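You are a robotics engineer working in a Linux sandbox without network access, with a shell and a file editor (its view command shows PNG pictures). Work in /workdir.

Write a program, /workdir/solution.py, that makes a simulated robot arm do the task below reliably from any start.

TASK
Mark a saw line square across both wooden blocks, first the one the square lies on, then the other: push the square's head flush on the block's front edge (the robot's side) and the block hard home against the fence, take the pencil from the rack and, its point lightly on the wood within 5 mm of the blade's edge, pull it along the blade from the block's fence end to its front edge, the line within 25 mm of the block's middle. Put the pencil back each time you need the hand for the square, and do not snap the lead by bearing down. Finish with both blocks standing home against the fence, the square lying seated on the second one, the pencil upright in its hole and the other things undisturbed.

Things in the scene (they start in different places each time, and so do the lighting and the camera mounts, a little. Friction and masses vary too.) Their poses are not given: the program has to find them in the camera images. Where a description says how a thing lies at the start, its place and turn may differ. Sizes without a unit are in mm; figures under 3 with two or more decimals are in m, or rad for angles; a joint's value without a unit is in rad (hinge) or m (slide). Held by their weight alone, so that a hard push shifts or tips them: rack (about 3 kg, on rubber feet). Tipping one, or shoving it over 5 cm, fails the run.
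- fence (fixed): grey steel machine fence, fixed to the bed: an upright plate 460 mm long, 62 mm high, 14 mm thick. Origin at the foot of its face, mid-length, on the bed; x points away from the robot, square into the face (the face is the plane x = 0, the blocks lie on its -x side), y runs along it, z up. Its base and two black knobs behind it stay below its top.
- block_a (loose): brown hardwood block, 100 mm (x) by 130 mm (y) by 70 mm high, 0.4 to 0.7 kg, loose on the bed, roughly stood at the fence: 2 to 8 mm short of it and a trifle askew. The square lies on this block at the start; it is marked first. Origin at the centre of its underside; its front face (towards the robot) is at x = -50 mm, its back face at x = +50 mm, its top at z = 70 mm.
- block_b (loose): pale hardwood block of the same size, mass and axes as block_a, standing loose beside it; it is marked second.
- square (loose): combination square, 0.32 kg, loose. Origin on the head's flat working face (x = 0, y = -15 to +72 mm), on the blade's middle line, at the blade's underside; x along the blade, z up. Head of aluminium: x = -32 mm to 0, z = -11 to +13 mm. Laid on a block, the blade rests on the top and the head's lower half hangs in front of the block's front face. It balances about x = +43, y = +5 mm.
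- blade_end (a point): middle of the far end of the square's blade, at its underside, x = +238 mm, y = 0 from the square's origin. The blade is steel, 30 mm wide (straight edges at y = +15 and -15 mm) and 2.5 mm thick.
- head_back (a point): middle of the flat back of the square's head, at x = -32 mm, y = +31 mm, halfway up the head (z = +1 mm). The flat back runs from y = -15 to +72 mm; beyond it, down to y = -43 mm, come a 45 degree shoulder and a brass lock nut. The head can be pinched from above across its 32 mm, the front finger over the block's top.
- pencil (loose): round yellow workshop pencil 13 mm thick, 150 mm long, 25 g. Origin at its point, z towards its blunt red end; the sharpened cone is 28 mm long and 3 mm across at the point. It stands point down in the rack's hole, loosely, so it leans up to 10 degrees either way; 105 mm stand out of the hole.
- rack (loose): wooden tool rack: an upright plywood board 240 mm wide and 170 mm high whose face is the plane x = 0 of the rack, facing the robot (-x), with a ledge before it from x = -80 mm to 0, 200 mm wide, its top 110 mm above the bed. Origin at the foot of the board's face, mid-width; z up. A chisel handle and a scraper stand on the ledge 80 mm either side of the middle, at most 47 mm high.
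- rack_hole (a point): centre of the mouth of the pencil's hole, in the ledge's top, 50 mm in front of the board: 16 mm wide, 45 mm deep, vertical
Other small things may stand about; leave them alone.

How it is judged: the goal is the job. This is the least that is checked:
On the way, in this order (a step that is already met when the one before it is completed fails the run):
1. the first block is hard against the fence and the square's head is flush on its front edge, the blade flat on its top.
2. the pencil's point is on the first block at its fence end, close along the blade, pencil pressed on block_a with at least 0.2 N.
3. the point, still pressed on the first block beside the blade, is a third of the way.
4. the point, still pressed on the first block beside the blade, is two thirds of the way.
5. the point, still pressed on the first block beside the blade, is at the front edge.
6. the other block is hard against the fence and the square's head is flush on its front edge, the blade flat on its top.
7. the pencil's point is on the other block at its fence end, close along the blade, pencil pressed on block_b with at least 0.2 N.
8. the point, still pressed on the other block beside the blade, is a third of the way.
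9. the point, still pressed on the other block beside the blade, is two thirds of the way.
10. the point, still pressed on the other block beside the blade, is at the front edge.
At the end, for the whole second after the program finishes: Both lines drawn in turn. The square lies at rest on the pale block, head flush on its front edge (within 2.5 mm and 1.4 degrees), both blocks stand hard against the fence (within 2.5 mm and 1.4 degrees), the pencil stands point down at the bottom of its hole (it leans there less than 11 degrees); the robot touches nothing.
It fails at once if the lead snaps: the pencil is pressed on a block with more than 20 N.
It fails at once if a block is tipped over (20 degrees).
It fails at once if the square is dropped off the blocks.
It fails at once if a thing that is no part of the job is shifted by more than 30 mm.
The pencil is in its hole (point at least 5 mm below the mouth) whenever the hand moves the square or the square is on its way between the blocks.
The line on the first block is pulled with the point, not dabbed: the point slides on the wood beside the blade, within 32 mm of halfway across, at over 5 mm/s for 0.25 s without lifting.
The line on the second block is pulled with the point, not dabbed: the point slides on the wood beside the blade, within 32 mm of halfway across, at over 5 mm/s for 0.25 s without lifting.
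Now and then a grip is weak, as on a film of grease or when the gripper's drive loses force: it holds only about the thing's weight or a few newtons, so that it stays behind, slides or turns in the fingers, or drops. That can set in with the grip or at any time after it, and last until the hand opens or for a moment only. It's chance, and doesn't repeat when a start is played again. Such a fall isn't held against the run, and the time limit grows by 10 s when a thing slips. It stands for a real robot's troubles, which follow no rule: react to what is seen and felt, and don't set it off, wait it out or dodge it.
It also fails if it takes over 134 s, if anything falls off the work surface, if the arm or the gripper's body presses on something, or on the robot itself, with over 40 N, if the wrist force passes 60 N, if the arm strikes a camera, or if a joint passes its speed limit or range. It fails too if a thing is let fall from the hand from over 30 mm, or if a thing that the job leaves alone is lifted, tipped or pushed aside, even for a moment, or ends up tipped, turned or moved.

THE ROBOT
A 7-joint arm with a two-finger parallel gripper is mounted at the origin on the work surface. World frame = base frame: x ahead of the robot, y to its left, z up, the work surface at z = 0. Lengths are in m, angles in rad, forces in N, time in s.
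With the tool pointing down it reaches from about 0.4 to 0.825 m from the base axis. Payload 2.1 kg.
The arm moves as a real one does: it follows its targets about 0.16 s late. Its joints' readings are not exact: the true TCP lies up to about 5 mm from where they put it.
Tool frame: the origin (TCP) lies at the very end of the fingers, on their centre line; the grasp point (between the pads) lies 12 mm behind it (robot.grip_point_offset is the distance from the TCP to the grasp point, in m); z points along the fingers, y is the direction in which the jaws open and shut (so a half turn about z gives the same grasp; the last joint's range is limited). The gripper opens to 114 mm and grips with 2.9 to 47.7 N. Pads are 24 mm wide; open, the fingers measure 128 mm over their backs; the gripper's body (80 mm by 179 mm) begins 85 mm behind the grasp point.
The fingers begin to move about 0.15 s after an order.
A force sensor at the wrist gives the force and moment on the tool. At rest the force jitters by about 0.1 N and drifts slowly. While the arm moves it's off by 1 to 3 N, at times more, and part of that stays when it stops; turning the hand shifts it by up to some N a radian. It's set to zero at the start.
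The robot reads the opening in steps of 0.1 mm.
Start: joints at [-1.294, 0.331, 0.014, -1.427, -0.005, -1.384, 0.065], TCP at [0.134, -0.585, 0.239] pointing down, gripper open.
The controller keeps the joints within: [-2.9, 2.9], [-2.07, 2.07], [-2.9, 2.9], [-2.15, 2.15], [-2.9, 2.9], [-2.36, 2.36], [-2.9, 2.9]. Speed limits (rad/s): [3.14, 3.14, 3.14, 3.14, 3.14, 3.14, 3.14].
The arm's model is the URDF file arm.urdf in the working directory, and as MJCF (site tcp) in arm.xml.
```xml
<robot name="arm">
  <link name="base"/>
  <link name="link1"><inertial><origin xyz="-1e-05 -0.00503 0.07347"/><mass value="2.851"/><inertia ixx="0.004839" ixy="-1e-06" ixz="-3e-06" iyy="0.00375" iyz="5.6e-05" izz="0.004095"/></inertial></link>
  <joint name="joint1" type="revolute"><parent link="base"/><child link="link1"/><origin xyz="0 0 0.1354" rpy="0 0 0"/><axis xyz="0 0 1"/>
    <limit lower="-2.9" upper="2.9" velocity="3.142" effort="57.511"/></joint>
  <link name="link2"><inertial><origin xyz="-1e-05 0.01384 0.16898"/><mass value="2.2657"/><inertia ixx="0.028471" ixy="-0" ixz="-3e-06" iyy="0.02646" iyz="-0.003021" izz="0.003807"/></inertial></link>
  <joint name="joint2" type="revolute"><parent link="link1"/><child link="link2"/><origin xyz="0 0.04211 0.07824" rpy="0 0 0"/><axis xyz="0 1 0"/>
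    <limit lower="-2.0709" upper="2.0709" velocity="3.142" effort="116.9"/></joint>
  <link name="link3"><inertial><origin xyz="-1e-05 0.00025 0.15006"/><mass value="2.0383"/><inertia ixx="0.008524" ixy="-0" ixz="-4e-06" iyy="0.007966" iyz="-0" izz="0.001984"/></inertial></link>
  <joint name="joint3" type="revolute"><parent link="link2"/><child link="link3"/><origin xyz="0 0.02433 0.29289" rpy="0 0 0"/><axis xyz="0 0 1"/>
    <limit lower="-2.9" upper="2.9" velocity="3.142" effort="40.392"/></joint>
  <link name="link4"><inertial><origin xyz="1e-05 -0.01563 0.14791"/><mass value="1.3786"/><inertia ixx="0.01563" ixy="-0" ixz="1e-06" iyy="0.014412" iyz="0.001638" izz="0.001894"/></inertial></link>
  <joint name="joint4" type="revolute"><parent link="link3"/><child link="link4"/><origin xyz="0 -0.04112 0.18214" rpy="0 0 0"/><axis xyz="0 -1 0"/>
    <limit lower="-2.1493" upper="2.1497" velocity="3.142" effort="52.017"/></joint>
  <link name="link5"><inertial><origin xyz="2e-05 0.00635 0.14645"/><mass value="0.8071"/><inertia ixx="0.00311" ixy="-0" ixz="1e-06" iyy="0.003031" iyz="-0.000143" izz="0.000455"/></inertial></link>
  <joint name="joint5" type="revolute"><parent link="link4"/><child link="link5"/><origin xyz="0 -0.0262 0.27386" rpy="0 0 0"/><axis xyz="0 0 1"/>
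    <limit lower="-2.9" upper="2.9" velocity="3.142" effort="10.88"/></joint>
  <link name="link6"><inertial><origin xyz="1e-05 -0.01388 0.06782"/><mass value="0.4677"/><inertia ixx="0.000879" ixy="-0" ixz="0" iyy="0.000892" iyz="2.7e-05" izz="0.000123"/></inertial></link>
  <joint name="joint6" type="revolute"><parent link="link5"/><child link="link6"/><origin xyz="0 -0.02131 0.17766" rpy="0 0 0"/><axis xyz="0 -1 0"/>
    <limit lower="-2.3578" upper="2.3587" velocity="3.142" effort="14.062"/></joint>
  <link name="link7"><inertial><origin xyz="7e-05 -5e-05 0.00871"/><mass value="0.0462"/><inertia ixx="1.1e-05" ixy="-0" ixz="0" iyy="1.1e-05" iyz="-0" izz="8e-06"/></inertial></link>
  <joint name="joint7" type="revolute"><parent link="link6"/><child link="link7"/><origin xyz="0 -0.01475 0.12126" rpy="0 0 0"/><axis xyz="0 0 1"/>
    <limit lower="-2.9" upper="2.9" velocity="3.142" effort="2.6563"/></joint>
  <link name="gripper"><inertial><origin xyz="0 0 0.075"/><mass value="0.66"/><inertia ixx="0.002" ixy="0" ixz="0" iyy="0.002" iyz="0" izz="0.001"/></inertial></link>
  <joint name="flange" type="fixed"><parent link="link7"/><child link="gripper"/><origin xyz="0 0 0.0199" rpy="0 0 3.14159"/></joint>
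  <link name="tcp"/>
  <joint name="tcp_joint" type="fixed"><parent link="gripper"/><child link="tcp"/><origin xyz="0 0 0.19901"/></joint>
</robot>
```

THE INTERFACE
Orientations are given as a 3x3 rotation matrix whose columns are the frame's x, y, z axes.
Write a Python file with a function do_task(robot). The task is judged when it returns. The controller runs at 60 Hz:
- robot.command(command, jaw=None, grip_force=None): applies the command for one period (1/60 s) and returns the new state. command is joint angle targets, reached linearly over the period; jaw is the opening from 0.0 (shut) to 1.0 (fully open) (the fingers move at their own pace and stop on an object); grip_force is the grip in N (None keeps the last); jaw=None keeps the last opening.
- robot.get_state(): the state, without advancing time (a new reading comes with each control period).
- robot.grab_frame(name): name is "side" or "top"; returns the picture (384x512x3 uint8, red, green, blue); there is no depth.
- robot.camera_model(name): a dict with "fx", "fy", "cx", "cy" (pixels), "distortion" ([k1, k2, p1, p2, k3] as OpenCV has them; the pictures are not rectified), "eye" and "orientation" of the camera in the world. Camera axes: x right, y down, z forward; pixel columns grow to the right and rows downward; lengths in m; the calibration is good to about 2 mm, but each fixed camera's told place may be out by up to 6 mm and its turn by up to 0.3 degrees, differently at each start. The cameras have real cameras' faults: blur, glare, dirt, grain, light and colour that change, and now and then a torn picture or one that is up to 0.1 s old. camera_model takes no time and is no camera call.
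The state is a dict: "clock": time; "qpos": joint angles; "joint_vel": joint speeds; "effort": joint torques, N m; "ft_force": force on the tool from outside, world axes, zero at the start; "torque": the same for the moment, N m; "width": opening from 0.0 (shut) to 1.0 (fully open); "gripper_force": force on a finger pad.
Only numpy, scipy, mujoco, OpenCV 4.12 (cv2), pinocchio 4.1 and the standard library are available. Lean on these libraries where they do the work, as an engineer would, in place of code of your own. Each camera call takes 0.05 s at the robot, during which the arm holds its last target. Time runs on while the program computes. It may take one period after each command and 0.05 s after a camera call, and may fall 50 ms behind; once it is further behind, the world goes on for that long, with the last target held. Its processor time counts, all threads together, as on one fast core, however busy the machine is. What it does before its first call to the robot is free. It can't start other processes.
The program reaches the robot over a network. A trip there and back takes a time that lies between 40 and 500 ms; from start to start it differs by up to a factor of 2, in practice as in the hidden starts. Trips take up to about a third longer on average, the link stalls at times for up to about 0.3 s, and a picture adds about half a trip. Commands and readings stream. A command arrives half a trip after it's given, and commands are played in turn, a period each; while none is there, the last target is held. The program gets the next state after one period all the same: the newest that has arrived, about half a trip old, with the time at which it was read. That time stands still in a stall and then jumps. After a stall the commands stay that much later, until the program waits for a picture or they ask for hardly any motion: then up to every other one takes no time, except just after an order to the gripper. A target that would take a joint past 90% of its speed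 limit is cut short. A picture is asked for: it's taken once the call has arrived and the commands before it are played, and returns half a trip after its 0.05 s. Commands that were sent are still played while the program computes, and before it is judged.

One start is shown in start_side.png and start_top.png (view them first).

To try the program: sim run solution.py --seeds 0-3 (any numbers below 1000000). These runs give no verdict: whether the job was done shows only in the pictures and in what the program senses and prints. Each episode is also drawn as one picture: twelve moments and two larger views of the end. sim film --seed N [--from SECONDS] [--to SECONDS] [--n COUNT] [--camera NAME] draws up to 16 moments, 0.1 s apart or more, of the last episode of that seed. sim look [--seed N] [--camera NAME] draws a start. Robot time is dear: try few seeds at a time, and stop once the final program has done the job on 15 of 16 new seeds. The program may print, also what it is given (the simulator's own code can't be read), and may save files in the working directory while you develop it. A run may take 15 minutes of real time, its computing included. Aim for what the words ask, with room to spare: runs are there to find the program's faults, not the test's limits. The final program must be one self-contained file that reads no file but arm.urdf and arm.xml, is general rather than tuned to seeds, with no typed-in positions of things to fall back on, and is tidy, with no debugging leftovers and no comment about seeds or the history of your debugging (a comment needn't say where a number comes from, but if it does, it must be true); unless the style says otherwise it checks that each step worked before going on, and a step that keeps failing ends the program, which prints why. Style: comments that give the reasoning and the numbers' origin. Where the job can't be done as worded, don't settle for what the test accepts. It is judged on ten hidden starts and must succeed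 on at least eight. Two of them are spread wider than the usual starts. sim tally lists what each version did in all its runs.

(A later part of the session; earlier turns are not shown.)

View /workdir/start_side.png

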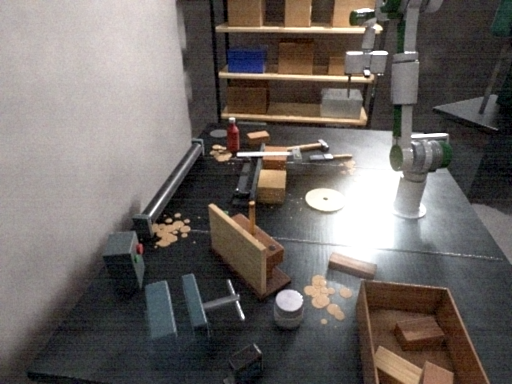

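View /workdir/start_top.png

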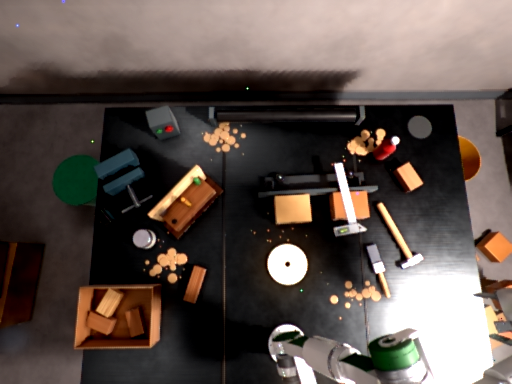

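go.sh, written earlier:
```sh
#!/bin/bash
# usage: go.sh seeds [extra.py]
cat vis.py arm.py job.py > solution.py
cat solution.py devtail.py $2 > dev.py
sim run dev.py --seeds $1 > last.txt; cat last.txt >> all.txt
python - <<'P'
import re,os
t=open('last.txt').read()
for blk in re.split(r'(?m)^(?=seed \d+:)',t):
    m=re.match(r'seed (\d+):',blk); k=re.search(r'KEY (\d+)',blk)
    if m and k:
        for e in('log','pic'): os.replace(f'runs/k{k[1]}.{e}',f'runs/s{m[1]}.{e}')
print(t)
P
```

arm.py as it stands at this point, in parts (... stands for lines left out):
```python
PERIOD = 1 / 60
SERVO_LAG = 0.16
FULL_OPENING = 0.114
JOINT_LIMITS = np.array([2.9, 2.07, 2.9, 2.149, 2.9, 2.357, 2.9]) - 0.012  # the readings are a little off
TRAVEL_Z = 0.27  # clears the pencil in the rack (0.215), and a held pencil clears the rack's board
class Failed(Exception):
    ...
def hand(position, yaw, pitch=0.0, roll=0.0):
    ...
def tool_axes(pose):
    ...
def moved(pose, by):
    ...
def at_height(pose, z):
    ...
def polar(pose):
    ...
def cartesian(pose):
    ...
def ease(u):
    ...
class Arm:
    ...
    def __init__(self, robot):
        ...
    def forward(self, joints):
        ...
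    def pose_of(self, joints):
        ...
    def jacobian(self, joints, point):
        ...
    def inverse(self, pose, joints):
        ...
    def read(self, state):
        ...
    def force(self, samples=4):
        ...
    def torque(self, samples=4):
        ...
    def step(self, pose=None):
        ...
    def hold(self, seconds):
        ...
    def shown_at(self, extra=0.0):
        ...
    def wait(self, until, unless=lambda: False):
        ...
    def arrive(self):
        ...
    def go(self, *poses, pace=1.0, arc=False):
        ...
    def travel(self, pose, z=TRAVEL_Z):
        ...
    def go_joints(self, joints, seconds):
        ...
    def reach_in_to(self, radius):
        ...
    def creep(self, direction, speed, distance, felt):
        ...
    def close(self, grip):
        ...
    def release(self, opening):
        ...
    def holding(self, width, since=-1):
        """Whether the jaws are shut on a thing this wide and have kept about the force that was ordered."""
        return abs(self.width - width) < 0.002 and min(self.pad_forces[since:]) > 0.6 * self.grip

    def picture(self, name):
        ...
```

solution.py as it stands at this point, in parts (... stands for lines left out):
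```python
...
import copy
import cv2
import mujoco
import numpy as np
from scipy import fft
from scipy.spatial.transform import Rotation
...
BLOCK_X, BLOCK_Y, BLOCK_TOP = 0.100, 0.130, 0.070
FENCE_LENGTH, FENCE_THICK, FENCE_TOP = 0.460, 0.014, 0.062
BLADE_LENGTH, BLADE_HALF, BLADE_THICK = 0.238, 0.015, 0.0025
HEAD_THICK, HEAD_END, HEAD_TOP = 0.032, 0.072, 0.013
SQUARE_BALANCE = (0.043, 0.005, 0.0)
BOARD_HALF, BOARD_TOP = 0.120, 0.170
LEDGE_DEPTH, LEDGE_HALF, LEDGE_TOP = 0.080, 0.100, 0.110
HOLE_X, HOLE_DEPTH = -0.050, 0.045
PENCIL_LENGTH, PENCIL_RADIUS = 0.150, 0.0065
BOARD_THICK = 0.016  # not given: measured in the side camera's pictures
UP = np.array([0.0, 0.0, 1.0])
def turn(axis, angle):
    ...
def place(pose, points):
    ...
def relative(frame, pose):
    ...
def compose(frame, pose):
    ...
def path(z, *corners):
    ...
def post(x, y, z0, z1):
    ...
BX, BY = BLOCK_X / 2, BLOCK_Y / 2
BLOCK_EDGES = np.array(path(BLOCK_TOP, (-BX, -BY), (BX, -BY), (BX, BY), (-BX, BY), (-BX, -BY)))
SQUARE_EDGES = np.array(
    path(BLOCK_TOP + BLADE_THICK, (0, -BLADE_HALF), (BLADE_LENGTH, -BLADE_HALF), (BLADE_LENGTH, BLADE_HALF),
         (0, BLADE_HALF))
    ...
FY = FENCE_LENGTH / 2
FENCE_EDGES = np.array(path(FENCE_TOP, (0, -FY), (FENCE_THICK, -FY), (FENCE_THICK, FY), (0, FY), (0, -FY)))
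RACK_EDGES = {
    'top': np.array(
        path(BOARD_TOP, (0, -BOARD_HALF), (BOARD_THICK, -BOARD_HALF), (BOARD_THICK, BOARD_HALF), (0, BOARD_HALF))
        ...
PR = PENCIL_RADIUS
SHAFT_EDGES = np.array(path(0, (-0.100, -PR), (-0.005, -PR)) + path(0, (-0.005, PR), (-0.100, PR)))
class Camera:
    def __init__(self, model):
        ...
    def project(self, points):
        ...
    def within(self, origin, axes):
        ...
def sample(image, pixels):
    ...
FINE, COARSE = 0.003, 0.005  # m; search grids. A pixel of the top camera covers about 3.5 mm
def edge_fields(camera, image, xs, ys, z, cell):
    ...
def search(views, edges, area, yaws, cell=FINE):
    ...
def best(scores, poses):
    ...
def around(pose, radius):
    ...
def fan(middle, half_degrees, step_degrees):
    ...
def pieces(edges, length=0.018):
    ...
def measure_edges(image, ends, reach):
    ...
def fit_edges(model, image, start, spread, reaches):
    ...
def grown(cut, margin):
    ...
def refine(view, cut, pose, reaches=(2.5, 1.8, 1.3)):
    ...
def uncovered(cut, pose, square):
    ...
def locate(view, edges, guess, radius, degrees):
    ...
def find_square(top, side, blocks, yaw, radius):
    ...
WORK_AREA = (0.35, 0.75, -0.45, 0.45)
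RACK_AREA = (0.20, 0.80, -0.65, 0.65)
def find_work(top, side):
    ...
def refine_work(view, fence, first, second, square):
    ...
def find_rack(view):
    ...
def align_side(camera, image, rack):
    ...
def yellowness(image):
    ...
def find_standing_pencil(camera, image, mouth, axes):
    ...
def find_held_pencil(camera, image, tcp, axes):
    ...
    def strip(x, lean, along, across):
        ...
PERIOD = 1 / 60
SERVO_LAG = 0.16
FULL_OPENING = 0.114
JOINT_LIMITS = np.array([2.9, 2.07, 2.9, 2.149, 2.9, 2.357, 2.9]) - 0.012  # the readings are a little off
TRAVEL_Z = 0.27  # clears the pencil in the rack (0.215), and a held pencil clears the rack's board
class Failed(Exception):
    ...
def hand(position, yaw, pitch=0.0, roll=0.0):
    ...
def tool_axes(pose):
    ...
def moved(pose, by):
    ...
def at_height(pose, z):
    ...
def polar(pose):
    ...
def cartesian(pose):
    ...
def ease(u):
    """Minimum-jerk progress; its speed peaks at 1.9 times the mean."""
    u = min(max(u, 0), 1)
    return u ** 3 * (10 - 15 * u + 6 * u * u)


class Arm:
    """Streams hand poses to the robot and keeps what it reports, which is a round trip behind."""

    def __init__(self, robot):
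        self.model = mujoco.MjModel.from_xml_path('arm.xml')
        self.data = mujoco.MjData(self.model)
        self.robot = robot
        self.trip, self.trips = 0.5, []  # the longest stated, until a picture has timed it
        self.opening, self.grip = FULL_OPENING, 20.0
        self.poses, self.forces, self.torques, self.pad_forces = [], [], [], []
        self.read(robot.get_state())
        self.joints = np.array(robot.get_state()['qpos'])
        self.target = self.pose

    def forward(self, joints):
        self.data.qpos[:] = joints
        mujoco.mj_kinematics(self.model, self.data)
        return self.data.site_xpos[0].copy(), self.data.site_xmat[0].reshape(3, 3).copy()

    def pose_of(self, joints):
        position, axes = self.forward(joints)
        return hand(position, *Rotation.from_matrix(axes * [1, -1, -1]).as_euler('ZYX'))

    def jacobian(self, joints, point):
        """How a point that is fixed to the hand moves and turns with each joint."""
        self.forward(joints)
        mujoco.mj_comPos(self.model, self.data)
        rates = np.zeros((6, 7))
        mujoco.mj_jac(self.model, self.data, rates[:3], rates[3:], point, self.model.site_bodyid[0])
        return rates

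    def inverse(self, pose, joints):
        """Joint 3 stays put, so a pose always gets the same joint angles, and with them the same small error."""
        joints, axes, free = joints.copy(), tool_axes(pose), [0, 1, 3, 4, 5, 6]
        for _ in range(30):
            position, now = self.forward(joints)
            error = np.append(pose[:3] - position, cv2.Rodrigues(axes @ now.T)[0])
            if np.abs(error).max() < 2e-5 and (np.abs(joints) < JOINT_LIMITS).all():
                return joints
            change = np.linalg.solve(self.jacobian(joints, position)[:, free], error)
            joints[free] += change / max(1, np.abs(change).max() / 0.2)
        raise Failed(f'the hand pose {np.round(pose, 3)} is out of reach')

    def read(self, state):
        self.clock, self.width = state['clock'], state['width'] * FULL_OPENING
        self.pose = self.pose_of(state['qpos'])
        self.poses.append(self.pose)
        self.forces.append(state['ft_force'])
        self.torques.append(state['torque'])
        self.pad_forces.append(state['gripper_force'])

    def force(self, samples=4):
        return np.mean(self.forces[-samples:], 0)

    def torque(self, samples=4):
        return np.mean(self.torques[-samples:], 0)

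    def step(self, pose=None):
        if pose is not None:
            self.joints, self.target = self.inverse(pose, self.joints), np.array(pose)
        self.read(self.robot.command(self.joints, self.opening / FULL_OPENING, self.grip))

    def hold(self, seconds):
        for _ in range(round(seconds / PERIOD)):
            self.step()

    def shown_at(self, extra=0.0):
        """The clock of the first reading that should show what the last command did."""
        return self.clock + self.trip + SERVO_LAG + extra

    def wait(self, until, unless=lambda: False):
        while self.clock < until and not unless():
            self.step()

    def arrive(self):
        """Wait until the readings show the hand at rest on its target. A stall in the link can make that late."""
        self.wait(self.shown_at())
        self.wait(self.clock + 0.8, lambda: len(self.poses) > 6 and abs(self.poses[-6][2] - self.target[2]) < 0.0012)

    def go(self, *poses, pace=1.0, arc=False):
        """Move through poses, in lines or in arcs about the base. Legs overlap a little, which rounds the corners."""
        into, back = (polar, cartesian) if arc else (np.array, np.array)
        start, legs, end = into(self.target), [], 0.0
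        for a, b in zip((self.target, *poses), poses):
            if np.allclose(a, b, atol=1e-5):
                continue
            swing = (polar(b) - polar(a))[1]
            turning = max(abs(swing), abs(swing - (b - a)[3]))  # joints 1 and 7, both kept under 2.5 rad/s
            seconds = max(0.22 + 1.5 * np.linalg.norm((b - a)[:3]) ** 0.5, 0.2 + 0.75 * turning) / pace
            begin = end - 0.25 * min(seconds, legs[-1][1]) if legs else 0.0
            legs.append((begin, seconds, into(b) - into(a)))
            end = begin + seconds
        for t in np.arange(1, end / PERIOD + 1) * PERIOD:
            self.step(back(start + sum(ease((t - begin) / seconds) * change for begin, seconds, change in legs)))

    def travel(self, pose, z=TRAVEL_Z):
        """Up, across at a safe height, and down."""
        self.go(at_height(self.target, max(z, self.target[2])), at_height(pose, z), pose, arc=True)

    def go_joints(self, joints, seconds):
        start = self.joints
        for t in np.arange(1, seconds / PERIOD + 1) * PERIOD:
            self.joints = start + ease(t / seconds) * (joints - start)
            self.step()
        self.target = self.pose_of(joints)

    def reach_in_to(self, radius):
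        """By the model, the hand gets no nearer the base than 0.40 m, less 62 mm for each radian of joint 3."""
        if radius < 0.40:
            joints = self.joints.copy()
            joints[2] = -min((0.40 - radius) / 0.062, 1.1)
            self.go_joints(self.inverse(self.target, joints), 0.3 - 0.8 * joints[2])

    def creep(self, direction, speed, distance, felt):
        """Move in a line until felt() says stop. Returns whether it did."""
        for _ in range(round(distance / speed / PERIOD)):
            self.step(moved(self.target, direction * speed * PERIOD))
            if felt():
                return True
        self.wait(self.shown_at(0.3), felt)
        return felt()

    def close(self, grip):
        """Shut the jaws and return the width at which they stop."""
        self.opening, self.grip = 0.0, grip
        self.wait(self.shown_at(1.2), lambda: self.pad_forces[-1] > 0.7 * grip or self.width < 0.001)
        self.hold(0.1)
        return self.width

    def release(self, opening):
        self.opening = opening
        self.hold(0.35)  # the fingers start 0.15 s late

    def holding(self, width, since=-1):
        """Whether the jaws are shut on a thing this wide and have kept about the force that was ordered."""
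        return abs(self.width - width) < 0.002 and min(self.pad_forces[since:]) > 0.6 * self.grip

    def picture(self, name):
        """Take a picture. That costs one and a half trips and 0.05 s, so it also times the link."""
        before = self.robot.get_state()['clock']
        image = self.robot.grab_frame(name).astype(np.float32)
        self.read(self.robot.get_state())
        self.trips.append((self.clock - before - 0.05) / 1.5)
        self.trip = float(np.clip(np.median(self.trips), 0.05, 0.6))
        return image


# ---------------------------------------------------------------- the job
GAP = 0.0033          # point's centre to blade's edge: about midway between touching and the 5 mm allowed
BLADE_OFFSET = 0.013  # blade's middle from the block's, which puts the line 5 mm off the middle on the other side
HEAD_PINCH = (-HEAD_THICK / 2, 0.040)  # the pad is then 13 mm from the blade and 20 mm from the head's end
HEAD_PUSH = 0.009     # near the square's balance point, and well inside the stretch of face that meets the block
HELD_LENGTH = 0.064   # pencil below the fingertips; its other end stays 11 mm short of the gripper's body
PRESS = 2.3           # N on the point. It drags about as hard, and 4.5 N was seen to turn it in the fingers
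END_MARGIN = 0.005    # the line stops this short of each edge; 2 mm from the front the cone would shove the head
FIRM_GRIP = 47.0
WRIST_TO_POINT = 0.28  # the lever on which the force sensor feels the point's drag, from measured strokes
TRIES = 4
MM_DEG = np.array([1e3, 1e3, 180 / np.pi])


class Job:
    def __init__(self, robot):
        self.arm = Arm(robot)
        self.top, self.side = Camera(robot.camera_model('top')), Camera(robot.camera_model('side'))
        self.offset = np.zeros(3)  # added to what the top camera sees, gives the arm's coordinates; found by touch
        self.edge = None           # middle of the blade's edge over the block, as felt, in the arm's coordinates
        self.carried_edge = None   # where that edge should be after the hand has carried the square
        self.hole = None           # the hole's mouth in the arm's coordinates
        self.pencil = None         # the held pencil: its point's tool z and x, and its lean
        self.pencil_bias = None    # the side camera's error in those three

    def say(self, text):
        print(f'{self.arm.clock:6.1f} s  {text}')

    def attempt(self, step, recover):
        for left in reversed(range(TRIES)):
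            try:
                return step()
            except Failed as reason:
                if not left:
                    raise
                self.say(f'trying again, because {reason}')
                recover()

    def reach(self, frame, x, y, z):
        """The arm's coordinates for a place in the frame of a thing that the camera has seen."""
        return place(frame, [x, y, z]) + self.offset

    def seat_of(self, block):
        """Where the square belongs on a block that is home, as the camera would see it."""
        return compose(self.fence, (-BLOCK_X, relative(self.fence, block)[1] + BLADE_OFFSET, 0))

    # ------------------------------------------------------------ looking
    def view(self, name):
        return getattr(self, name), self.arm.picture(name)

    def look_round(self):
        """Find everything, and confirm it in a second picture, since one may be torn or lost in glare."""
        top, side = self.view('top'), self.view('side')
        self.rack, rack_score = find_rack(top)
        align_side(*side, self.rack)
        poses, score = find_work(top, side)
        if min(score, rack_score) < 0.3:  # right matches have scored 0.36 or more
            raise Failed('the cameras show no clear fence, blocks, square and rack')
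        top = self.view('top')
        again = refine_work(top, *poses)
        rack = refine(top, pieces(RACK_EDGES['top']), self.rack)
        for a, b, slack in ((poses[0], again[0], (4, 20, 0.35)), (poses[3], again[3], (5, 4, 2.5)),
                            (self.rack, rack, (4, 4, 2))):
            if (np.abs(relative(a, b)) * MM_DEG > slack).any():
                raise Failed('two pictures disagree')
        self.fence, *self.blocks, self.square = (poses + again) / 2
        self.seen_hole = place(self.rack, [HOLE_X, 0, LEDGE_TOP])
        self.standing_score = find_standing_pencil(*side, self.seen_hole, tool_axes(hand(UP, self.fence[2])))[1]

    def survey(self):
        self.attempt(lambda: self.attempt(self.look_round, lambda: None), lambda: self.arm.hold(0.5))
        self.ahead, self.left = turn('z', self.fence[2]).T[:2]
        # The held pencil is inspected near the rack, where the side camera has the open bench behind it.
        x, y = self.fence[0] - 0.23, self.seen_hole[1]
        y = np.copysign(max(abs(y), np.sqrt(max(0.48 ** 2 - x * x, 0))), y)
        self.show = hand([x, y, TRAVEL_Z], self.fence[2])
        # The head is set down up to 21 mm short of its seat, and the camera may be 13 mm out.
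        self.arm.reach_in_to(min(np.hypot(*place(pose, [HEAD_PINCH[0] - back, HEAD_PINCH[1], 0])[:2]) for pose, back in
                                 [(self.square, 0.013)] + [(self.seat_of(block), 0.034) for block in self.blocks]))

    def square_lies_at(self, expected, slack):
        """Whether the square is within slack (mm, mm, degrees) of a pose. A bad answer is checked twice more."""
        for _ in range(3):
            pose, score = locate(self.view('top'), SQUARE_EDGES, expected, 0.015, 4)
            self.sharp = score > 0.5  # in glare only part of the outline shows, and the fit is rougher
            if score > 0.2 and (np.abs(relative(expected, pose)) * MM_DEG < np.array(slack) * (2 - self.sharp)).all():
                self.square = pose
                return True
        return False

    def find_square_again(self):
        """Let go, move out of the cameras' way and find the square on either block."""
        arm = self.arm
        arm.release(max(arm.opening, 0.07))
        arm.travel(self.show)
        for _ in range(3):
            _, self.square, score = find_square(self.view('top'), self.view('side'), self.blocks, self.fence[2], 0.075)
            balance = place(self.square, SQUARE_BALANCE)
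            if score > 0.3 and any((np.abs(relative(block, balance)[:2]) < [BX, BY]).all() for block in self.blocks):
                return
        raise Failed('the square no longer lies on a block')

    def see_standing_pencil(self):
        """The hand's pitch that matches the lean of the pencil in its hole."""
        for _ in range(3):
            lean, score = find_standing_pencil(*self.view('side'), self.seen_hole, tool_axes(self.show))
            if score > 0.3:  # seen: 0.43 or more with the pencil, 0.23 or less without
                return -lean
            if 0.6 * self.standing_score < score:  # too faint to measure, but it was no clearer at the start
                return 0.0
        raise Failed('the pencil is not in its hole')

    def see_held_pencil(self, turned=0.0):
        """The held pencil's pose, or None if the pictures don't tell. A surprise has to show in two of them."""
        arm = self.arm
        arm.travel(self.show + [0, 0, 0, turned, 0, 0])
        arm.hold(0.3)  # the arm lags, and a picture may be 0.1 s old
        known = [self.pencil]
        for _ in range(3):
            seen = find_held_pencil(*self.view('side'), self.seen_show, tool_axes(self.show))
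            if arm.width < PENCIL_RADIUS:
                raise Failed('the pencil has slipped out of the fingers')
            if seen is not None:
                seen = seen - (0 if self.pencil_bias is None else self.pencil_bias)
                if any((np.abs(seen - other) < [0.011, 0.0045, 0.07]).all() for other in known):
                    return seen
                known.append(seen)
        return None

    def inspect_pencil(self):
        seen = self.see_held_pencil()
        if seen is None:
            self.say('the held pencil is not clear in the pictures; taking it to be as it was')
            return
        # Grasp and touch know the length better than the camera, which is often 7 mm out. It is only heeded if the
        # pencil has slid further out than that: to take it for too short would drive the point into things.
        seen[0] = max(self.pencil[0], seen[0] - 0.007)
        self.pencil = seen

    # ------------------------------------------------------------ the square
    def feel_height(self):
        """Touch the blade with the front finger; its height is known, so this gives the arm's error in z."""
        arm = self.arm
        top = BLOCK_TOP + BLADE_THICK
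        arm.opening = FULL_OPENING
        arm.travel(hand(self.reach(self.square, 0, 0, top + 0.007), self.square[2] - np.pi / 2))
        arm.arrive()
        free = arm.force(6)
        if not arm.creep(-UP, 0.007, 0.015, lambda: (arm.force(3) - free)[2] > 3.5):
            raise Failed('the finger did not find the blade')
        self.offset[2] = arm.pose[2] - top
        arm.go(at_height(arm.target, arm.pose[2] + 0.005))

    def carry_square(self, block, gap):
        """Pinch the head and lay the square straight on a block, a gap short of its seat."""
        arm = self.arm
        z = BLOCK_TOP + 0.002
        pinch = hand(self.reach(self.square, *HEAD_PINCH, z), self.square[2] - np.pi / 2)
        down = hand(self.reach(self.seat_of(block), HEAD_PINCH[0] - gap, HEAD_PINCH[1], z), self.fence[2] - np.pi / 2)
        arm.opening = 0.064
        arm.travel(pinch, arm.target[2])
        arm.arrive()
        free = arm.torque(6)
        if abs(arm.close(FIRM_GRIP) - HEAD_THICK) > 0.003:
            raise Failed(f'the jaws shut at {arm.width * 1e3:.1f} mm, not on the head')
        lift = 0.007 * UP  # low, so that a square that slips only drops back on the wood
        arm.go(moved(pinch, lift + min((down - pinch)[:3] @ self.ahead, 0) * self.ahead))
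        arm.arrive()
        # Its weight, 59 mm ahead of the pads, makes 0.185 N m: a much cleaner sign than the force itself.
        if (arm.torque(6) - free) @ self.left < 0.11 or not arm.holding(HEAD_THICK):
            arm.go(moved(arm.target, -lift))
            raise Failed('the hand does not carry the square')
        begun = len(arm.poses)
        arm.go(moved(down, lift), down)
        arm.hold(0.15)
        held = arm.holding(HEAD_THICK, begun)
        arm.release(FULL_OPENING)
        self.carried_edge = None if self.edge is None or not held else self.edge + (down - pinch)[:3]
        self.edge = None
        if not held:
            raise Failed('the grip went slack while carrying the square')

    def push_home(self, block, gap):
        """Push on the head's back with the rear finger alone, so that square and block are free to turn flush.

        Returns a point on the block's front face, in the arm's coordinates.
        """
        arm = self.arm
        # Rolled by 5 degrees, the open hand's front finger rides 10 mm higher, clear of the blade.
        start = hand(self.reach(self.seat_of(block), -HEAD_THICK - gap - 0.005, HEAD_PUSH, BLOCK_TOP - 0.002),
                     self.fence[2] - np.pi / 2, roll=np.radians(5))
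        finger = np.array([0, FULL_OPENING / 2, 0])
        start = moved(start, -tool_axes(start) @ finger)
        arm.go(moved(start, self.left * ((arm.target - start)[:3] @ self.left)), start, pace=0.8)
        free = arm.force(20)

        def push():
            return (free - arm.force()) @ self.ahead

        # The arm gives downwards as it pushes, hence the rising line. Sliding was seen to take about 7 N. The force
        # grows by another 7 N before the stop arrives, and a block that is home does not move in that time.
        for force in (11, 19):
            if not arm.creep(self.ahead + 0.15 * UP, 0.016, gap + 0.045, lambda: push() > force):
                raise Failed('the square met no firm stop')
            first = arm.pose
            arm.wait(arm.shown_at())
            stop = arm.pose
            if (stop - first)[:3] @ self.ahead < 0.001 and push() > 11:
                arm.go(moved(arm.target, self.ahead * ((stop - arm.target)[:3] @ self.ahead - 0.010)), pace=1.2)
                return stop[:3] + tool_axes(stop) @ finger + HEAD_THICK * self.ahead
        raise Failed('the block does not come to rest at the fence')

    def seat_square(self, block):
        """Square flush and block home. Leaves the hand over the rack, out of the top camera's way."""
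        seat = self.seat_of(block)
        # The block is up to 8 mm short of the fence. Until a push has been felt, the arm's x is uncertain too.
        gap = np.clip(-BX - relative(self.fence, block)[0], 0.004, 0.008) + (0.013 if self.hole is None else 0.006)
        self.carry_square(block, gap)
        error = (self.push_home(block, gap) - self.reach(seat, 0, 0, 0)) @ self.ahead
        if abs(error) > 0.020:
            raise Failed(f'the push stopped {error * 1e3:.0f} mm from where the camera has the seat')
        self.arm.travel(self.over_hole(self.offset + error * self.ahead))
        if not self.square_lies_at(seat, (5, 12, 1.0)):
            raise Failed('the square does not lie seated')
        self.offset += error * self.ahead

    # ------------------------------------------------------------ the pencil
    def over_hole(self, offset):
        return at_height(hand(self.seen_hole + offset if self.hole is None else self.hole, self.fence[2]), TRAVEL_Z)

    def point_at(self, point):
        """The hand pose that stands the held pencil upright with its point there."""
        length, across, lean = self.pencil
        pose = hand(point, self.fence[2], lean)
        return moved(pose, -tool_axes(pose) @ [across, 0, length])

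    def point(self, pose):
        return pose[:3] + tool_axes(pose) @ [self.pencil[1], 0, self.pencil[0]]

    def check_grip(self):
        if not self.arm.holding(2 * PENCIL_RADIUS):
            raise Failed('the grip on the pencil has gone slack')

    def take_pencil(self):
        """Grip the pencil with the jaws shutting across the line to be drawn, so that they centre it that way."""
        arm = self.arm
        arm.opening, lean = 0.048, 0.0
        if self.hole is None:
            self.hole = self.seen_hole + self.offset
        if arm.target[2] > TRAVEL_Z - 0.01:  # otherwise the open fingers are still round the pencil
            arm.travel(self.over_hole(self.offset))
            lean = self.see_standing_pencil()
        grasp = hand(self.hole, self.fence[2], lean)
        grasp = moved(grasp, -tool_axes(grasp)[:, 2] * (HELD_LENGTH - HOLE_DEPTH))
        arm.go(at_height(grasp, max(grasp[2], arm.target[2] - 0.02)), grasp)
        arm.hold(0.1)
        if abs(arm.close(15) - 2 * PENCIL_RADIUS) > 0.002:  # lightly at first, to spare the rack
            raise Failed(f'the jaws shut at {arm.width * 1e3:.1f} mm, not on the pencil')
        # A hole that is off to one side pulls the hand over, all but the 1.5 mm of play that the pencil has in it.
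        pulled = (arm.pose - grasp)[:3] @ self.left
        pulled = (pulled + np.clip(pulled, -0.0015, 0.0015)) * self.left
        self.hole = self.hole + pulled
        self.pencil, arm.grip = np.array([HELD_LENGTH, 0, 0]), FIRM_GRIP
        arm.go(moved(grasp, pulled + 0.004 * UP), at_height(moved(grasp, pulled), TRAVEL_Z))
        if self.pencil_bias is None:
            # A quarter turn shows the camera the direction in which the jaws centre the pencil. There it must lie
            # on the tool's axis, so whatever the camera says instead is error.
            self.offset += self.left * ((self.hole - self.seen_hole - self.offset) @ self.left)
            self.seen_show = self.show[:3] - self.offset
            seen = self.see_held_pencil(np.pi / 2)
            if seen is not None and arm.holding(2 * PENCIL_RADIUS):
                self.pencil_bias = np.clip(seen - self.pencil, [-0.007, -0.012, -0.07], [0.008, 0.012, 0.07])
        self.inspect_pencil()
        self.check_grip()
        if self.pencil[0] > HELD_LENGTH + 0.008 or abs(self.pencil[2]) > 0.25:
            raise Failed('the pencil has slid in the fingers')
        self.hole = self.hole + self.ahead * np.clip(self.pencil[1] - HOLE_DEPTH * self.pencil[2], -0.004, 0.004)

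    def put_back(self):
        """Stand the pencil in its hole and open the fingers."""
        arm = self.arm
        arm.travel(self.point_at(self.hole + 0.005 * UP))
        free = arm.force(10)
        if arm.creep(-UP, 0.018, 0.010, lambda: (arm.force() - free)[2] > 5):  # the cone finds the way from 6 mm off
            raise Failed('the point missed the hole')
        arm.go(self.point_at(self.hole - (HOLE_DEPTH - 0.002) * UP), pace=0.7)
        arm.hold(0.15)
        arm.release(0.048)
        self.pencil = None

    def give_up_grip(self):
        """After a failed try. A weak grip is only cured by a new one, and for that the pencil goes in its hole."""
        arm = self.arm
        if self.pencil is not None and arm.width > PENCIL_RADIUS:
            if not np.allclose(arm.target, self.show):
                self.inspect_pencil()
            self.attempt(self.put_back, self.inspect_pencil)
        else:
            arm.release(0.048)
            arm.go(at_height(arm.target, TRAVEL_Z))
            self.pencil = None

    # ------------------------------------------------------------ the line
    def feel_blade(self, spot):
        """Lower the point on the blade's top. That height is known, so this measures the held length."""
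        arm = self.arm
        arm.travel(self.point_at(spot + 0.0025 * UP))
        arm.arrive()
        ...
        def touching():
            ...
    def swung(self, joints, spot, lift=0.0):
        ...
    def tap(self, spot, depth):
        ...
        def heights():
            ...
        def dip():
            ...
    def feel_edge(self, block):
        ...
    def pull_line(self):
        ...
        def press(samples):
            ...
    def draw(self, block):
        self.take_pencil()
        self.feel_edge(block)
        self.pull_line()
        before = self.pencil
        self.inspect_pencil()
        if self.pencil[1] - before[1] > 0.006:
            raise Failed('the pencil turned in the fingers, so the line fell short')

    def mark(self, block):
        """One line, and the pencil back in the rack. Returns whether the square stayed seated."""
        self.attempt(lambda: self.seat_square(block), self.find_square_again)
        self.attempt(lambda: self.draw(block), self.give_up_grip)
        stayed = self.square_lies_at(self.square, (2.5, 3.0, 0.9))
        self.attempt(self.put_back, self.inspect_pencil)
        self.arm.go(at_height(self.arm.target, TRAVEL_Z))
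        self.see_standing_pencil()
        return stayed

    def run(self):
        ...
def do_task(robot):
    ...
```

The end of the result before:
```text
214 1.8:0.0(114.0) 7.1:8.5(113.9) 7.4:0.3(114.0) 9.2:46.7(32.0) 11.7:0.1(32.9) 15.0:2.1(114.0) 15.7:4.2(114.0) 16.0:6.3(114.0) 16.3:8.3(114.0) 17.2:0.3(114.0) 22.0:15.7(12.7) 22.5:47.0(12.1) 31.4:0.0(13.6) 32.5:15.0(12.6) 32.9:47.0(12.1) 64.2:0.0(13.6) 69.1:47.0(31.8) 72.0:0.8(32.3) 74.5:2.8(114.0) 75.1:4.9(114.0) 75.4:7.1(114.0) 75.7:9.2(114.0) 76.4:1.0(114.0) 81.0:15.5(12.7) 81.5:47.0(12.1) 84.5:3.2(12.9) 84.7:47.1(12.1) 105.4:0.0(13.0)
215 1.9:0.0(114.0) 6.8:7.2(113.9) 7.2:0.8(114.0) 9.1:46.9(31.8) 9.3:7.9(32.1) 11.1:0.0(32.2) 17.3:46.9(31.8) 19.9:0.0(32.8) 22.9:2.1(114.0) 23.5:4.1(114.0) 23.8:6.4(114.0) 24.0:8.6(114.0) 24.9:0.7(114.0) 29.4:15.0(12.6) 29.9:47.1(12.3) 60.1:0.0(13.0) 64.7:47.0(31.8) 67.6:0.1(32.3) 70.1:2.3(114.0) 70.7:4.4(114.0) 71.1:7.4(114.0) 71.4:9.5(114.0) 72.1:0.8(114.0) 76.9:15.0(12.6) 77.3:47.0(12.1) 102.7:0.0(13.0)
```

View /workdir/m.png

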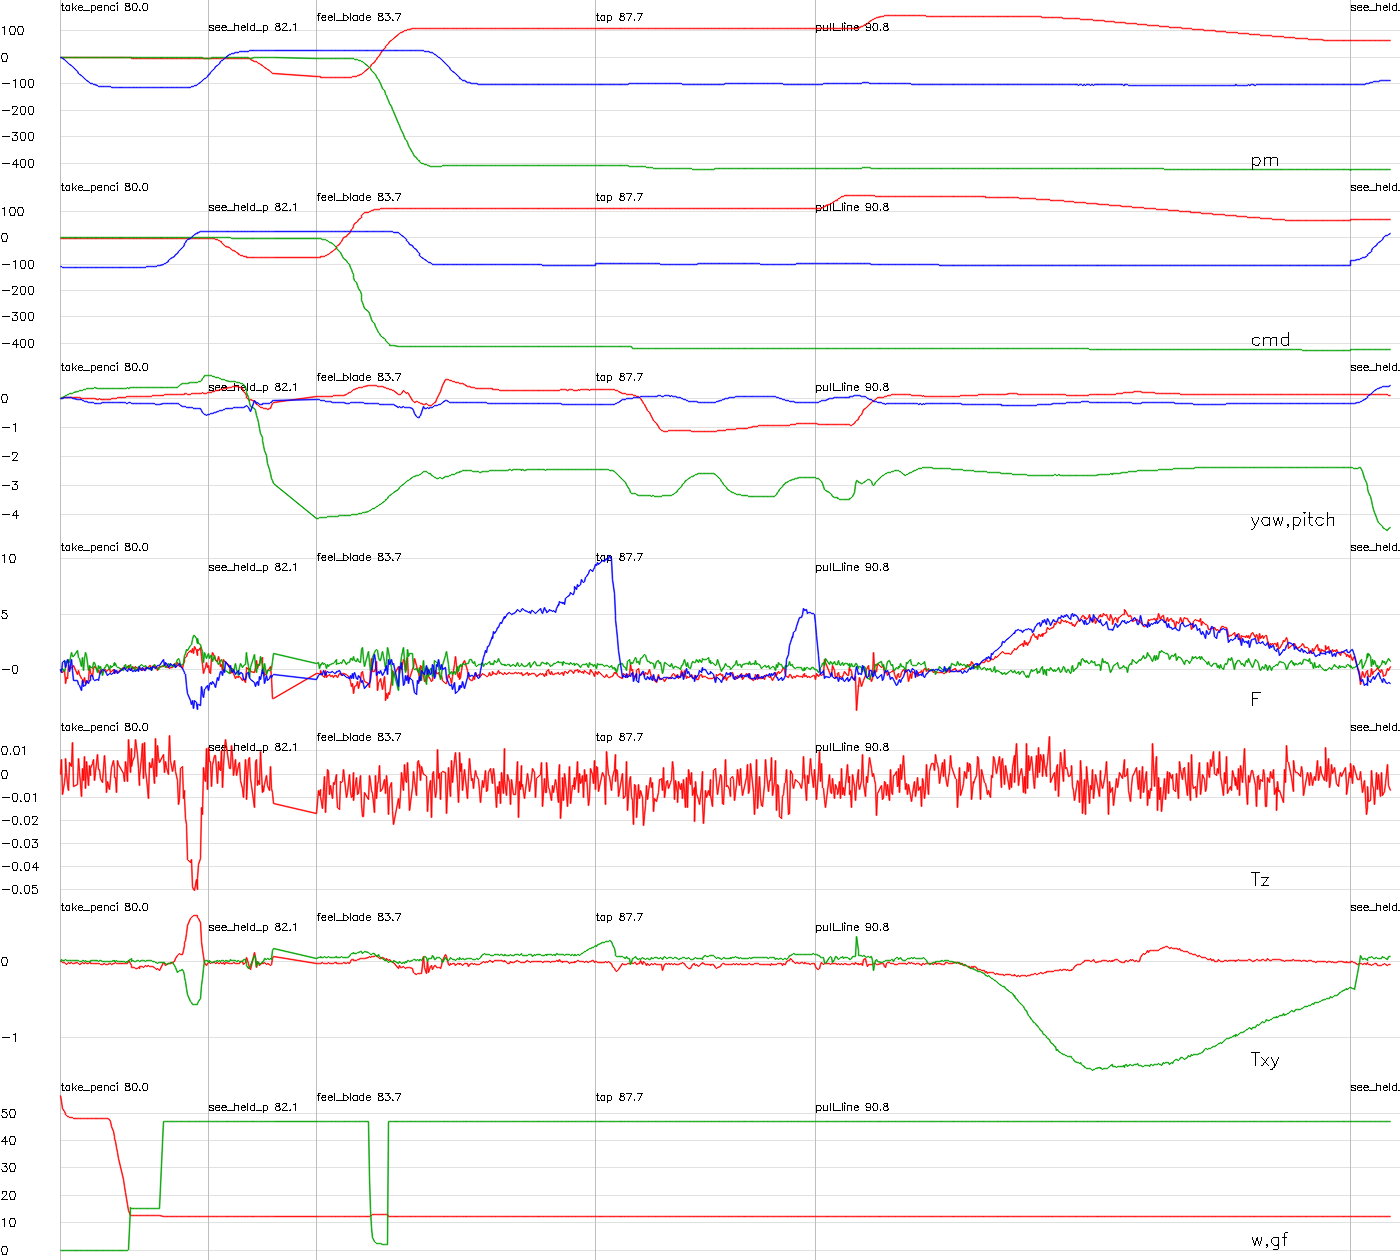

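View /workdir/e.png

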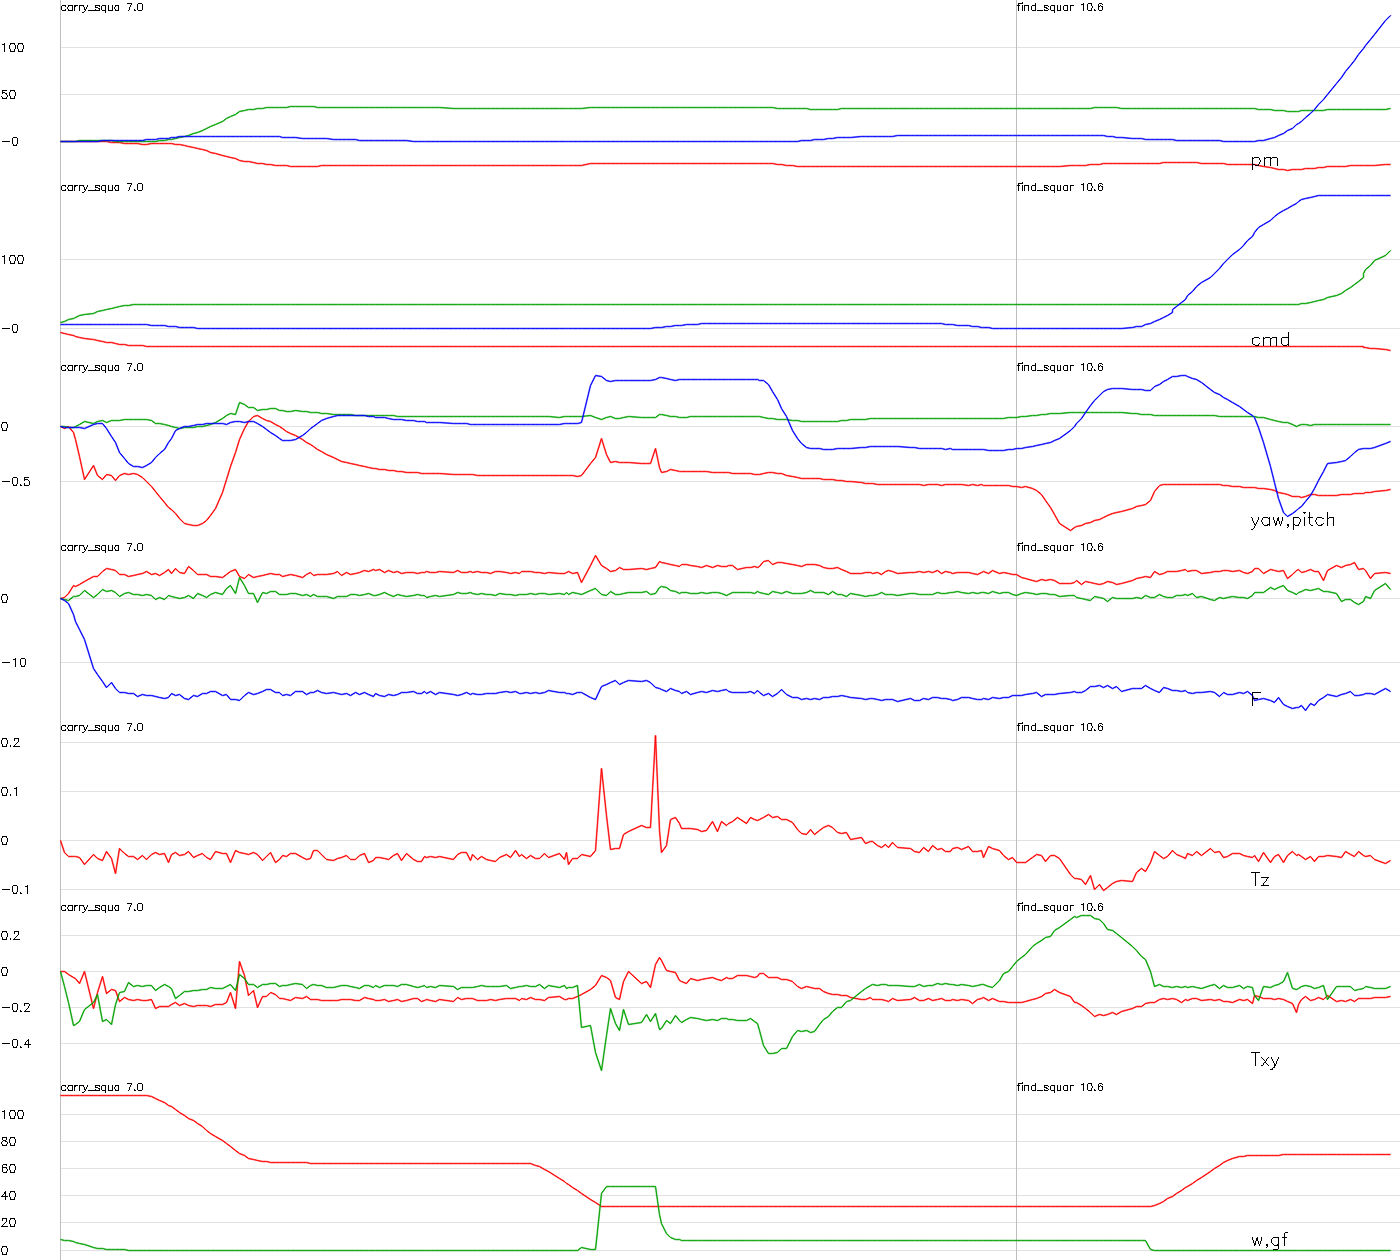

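```bash
cd /workdir && python - <<'E'
import pickle
L=pickle.load(open('runs/s214.log','rb'))
print([(round(l[1],2),round(l[6],1),round(l[7],1)) for l in L if 26.8<l[1]<27.8])
import numpy as np,glob
for f in sorted(glob.glob('runs/s2??.log')):
    L=pickle.load(open(f,'rb')); a=np.array([(l[1],l[6],l[7]) for l in L if l[0] in('tap','pull_line','feel_blade','see_held_p')])
    if len(a): print(f,a[:,1].min().round(1),a[:,1].max().round(1),a[:,2].min().round(1))
E
```

```text
[(26.82, 12.1, 47.0), (26.84, 12.1, 47.0), (26.86, 12.1, 47.0), (26.88, 12.1, 47.0), (26.9, 12.1, 47.0), (26.92, 12.1, 47.0), (26.93, 12.1, 47.0), (26.95, 12.1, 47.0), (26.96, 12.1, 47.0), (26.98, 12.1, 47.0), (26.99, 12.1, 47.0), (27.01, 12.1, 47.0), (27.02, 12.1, 47.0), (27.57, 12.9, 1.6), (27.59, 12.1, 47.1), (27.61, 12.1, 47.0), (27.62, 12.1, 47.0), (27.64, 12.1, 47.0), (27.65, 12.1, 47.0), (27.65, 12.1, 47.0), (27.65, 12.1, 47.0), (27.67, 12.1, 47.0), (27.68, 12.1, 47.0), (27.7, 12.1, 47.0), (27.77, 12.1, 47.0), (27.77, 12.1, 47.0), (27.79, 12.1, 47.0)]
runs/s200.log 12.1 12.1 47.0
runs/s201.log 12.0 12.1 47.0
runs/s202.log 12.1 12.1 47.0
runs/s203.log 12.0 12.1 47.0
runs/s209.log 12.1 12.1 47.0
runs/s211.log 12.1 12.1 47.0
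runs/s214.log 12.1 12.9 2.2
runs/s215.log 12.1 12.1 47.0
runs/s216.log 12.1 12.1 47.0
```

```bash
cd /workdir && python - <<'E'
def sub(s,a,b):
    assert s.count(a)==1,a
    return s.replace(a,b)
s=open('job.py').read()
s=sub(s,'''        self.pencil_bias = None    # the side camera's error in those three
''','''        self.pencil_bias = None    # the side camera's error in those three
        self.inspected = -1        # number of the reading at which they were last measured
''')
s=sub(s,'''        seen = self.see_held_pencil()
        if seen is None:
''','''        seen = self.see_held_pencil()
        self.inspected = len(self.arm.poses) - 1
        if seen is None:
''')
s=sub(s,'''    def check_grip(self):
        if not self.arm.holding(2 * PENCIL_RADIUS):
            raise Failed('the grip on the pencil has gone slack')
''','''    def grip_held(self):
        """Whether the grip has been firm ever since the pencil was inspected; 0.2 s of slack was seen to cost 4 mm."""
        return self.arm.holding(2 * PENCIL_RADIUS, self.inspected)

    def check_grip(self):
        if not self.grip_held():
            raise Failed('the grip on the pencil went slack')

    def sits_well(self):
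        return self.pencil[0] < HELD_LENGTH + 0.008 and abs(self.pencil[2]) < 0.25
''')
s=sub(s,'''            seen = self.see_held_pencil(np.pi / 2)
            if seen is not None and arm.holding(2 * PENCIL_RADIUS):
                self.pencil_bias = np.clip(seen - self.pencil, [-0.007, -0.012, -0.07], [0.008, 0.012, 0.07])
''','''            lifted = len(arm.poses)
            seen = self.see_held_pencil(np.pi / 2)
            if seen is not None:
                self.pencil_bias = np.clip(seen - self.pencil, [-0.007, -0.012, -0.07], [0.008, 0.012, 0.07])
                if not arm.holding(2 * PENCIL_RADIUS, lifted):  # then the length may really have changed
                    self.pencil_bias[0] = 0
''')
s=sub(s,"        if self.pencil[0] > HELD_LENGTH + 0.008 or abs(self.pencil[2]) > 0.25:\n","        if not self.sits_well():\n")
s=sub(s,s[s.index("    def give_up_grip"):s.index("    # ------------------------------------------------------------ the line")],
'''    def mend_grip(self):
        """After a failed try. A grip that was slack only for a moment is kept. Any other is renewed in the hole."""
        arm = self.arm
        if self.pencil is None or arm.width < PENCIL_RADIUS:
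            arm.release(0.048)
            arm.go(at_height(arm.target, TRAVEL_Z))
            self.pencil = None
            return
        was_slack = not self.grip_held()
        if was_slack or not np.allclose(arm.target, self.show):
            self.inspect_pencil()
        if not (was_slack and self.grip_held() and self.sits_well()):
            self.attempt(self.put_back, self.inspect_pencil)

''')
s=sub(s,"self.give_up_grip)","self.mend_grip)")
s=sub(s,'''        self.take_pencil()
        self.feel_edge''','''        if self.pencil is None:
            self.take_pencil()
        self.feel_edge''')
open('job.py','w').write(s)
E
cat vis.py arm.py job.py > solution.py; awk 'length>120' solution.py; sed -n '/def take_pencil/,/def feel_blade/p' solution.py
```

```text
    def take_pencil(self):
        """Grip the pencil with the jaws shutting across the line to be drawn, so that they centre it that way."""
        arm = self.arm
        arm.opening, lean = 0.048, 0.0
        if self.hole is None:
            self.hole = self.seen_hole + self.offset
        if arm.target[2] > TRAVEL_Z - 0.01:  # otherwise the open fingers are still round the pencil
            arm.travel(self.over_hole(self.offset))
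            lean = self.see_standing_pencil()
        grasp = hand(self.hole, self.fence[2], lean)
        grasp = moved(grasp, -tool_axes(grasp)[:, 2] * (HELD_LENGTH - HOLE_DEPTH))
        arm.go(at_height(grasp, max(grasp[2], arm.target[2] - 0.02)), grasp)
        arm.hold(0.1)
        if abs(arm.close(15) - 2 * PENCIL_RADIUS) > 0.002:  # lightly at first, to spare the rack
            raise Failed(f'the jaws shut at {arm.width * 1e3:.1f} mm, not on the pencil')
        # A hole that is off to one side pulls the hand over, all but the 1.5 mm of play that the pencil has in it.
        pulled = (arm.pose - grasp)[:3] @ self.left
        pulled = (pulled + np.clip(pulled, -0.0015, 0.0015)) * self.left
        self.hole = self.hole + pulled
        self.pencil, arm.grip = np.array([HELD_LENGTH, 0, 0]), FIRM_GRIP
        arm.go(moved(grasp, pulled + 0.004 * UP), at_height(moved(grasp, pulled), TRAVEL_Z))
        if self.pencil_bias is None:
            # A quarter turn shows the camera the direction in which the jaws centre the pencil. There it must lie
            # on the tool's axis, so whatever the camera says instead is error.
            self.offset += self.left * ((self.hole - self.seen_hole - self.offset) @ self.left)
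            self.seen_show = self.show[:3] - self.offset
            lifted = len(arm.poses)
            seen = self.see_held_pencil(np.pi / 2)
            if seen is not None:
                self.pencil_bias = np.clip(seen - self.pencil, [-0.007, -0.012, -0.07], [0.008, 0.012, 0.07])
                if not arm.holding(2 * PENCIL_RADIUS, lifted):  # then the length may really have changed
                    self.pencil_bias[0] = 0
        self.inspect_pencil()
        self.check_grip()
        if not self.sits_well():
            raise Failed('the pencil has slid in the fingers')
        self.hole = self.hole + self.ahead * np.clip(self.pencil[1] - HOLE_DEPTH * self.pencil[2], -0.004, 0.004)

    def put_back(self):
        """Stand the pencil in its hole and open the fingers."""
        arm = self.arm
        arm.travel(self.point_at(self.hole + 0.005 * UP))
        free = arm.force(10)
        if arm.creep(-UP, 0.018, 0.010, lambda: (arm.force() - free)[2] > 5):  # the cone finds the way from 6 mm off
            raise Failed('the point missed the hole')
        arm.go(self.point_at(self.hole - (HOLE_DEPTH - 0.002) * UP), pace=0.7)
        arm.hold(0.15)
        arm.release(0.048)
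        self.pencil = None

    def mend_grip(self):
        """After a failed try. A grip that was slack only for a moment is kept. Any other is renewed in the hole."""
        arm = self.arm
        if self.pencil is None or arm.width < PENCIL_RADIUS:
            arm.release(0.048)
            arm.go(at_height(arm.target, TRAVEL_Z))
            self.pencil = None
            return
        was_slack = not self.grip_held()
        if was_slack or not np.allclose(arm.target, self.show):
            self.inspect_pencil()
        if not (was_slack and self.grip_held() and self.sits_well()):
            self.attempt(self.put_back, self.inspect_pencil)

    # ------------------------------------------------------------ the line
    def feel_blade(self, spot):
```

```bash
cd /workdir && python - <<'E'
import pickle,numpy as np,glob
for f in sorted(glob.glob('runs/s2??.log')):
    L=pickle.load(open(f,'rb')); a=np.array([(l[6],l[7]) for l in L if l[0]=='carry_squa'])
    on=a[:,1]>20; on=np.convolve(on,np.ones(9),'same')>8
    print(f,a[on,1].min().round(1))
E
sed -i 's/min(self.pad_forces\[since:\]) > 0.6 \* self.grip/min(self.pad_forces[since:]) > 0.85 * self.grip/' arm.py
cat > fake.py <<'E'
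_rd=Arm.read
def _r(self,state):
    state=dict(state)
    if 29.3<state['clock']<29.6: state['gripper_force']=2.0
    _rd(self,state)
Arm.read=_r
E
./go.sh 209 fake.py
```

```text
runs/s200.log 45.8
runs/s201.log 46.8
runs/s202.log 47.0
runs/s203.log 35.2
runs/s209.log 47.0
runs/s211.log 35.5
runs/s214.log 46.4
runs/s215.log 46.7
runs/s216.log 46.7
seed 209: ran (107.47 s, 0.78 s of it while the program computed)
  peaks (forces smoothed over 0.04 s; joint_speed as a share of its limit): {'wrist_N': 22.36, 'joint_speed': 0.65}
  printed:
       2.1 s     . standing 0.0 0.63
      19.8 s     . square [-2.22, -1.58, -0.0] 0.77
      20.4 s     . standing 0.4 0.58
      26.0 s     . held [60.9, 2.9, -2.8]
      28.3 s     . held [57.0, 2.1, 1.9]
      29.0 s     . held [55.8, 3.9, 5.4]
      31.7 s  trying again, because the grip on the pencil went slack
      34.5 s     . held [54.8, 4.4, 4.9]
      41.5 s     . tap cmd-lowest y,z [0.94, 0.41] y -38.97 F 4.1
      43.1 s     . tap cmd-lowest y,z [0.04, 1.24] y -42.12 F 0.3
      44.6 s     . tap cmd-lowest y,z [0.08, 1.21] y -40.58 F 0.5
      44.6 s     . edge -38.75 L 62.8 offset [3.9, 4.7, 3.2] trip 0.43 q3 0.02
      52.4 s  line pulled with 1.8 to 4.1 N, 2.4 to 3.6 mm from the edge as felt
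      55.2 s     . held [58.5, 6.6, 7.6]
      55.9 s     . square [-0.02, -0.14, 0.04] 0.77
      61.3 s     . standing -9.7 0.48
      61.3 s  first block marked
      74.8 s     . square [-1.8, -2.35, 0.16] 0.78
      75.5 s     . standing -8.8 0.46
      80.6 s     . held [60.8, 5.1, -4.4]
      87.0 s     . tap cmd-lowest y,z [0.31, 1.74] y 180.99 F 0.0
      88.6 s     . tap cmd-lowest y,z [0.94, 0.93] y 181.85 F 2.5
      88.6 s     . edge 183.22 L 63.9 offset [4.1, 6.7, 3.2] trip 0.43 q3 0.02
      96.4 s  line pulled with 1.5 to 3.2 N, 2.6 to 4.0 mm from the edge as felt
      99.0 s     . held [67.0, 8.1, 1.4]
      99.7 s     . held [64.0, 6.3, -1.2]
     100.4 s     . square [-0.55, 0.5, -0.26] 0.82
     105.8 s     . standing -2.8 0.52
     105.8 s  second block marked
    KEY 2989813
seed 209 drawn, picture: /workdir/pics/film_63_209.png
1 run
```

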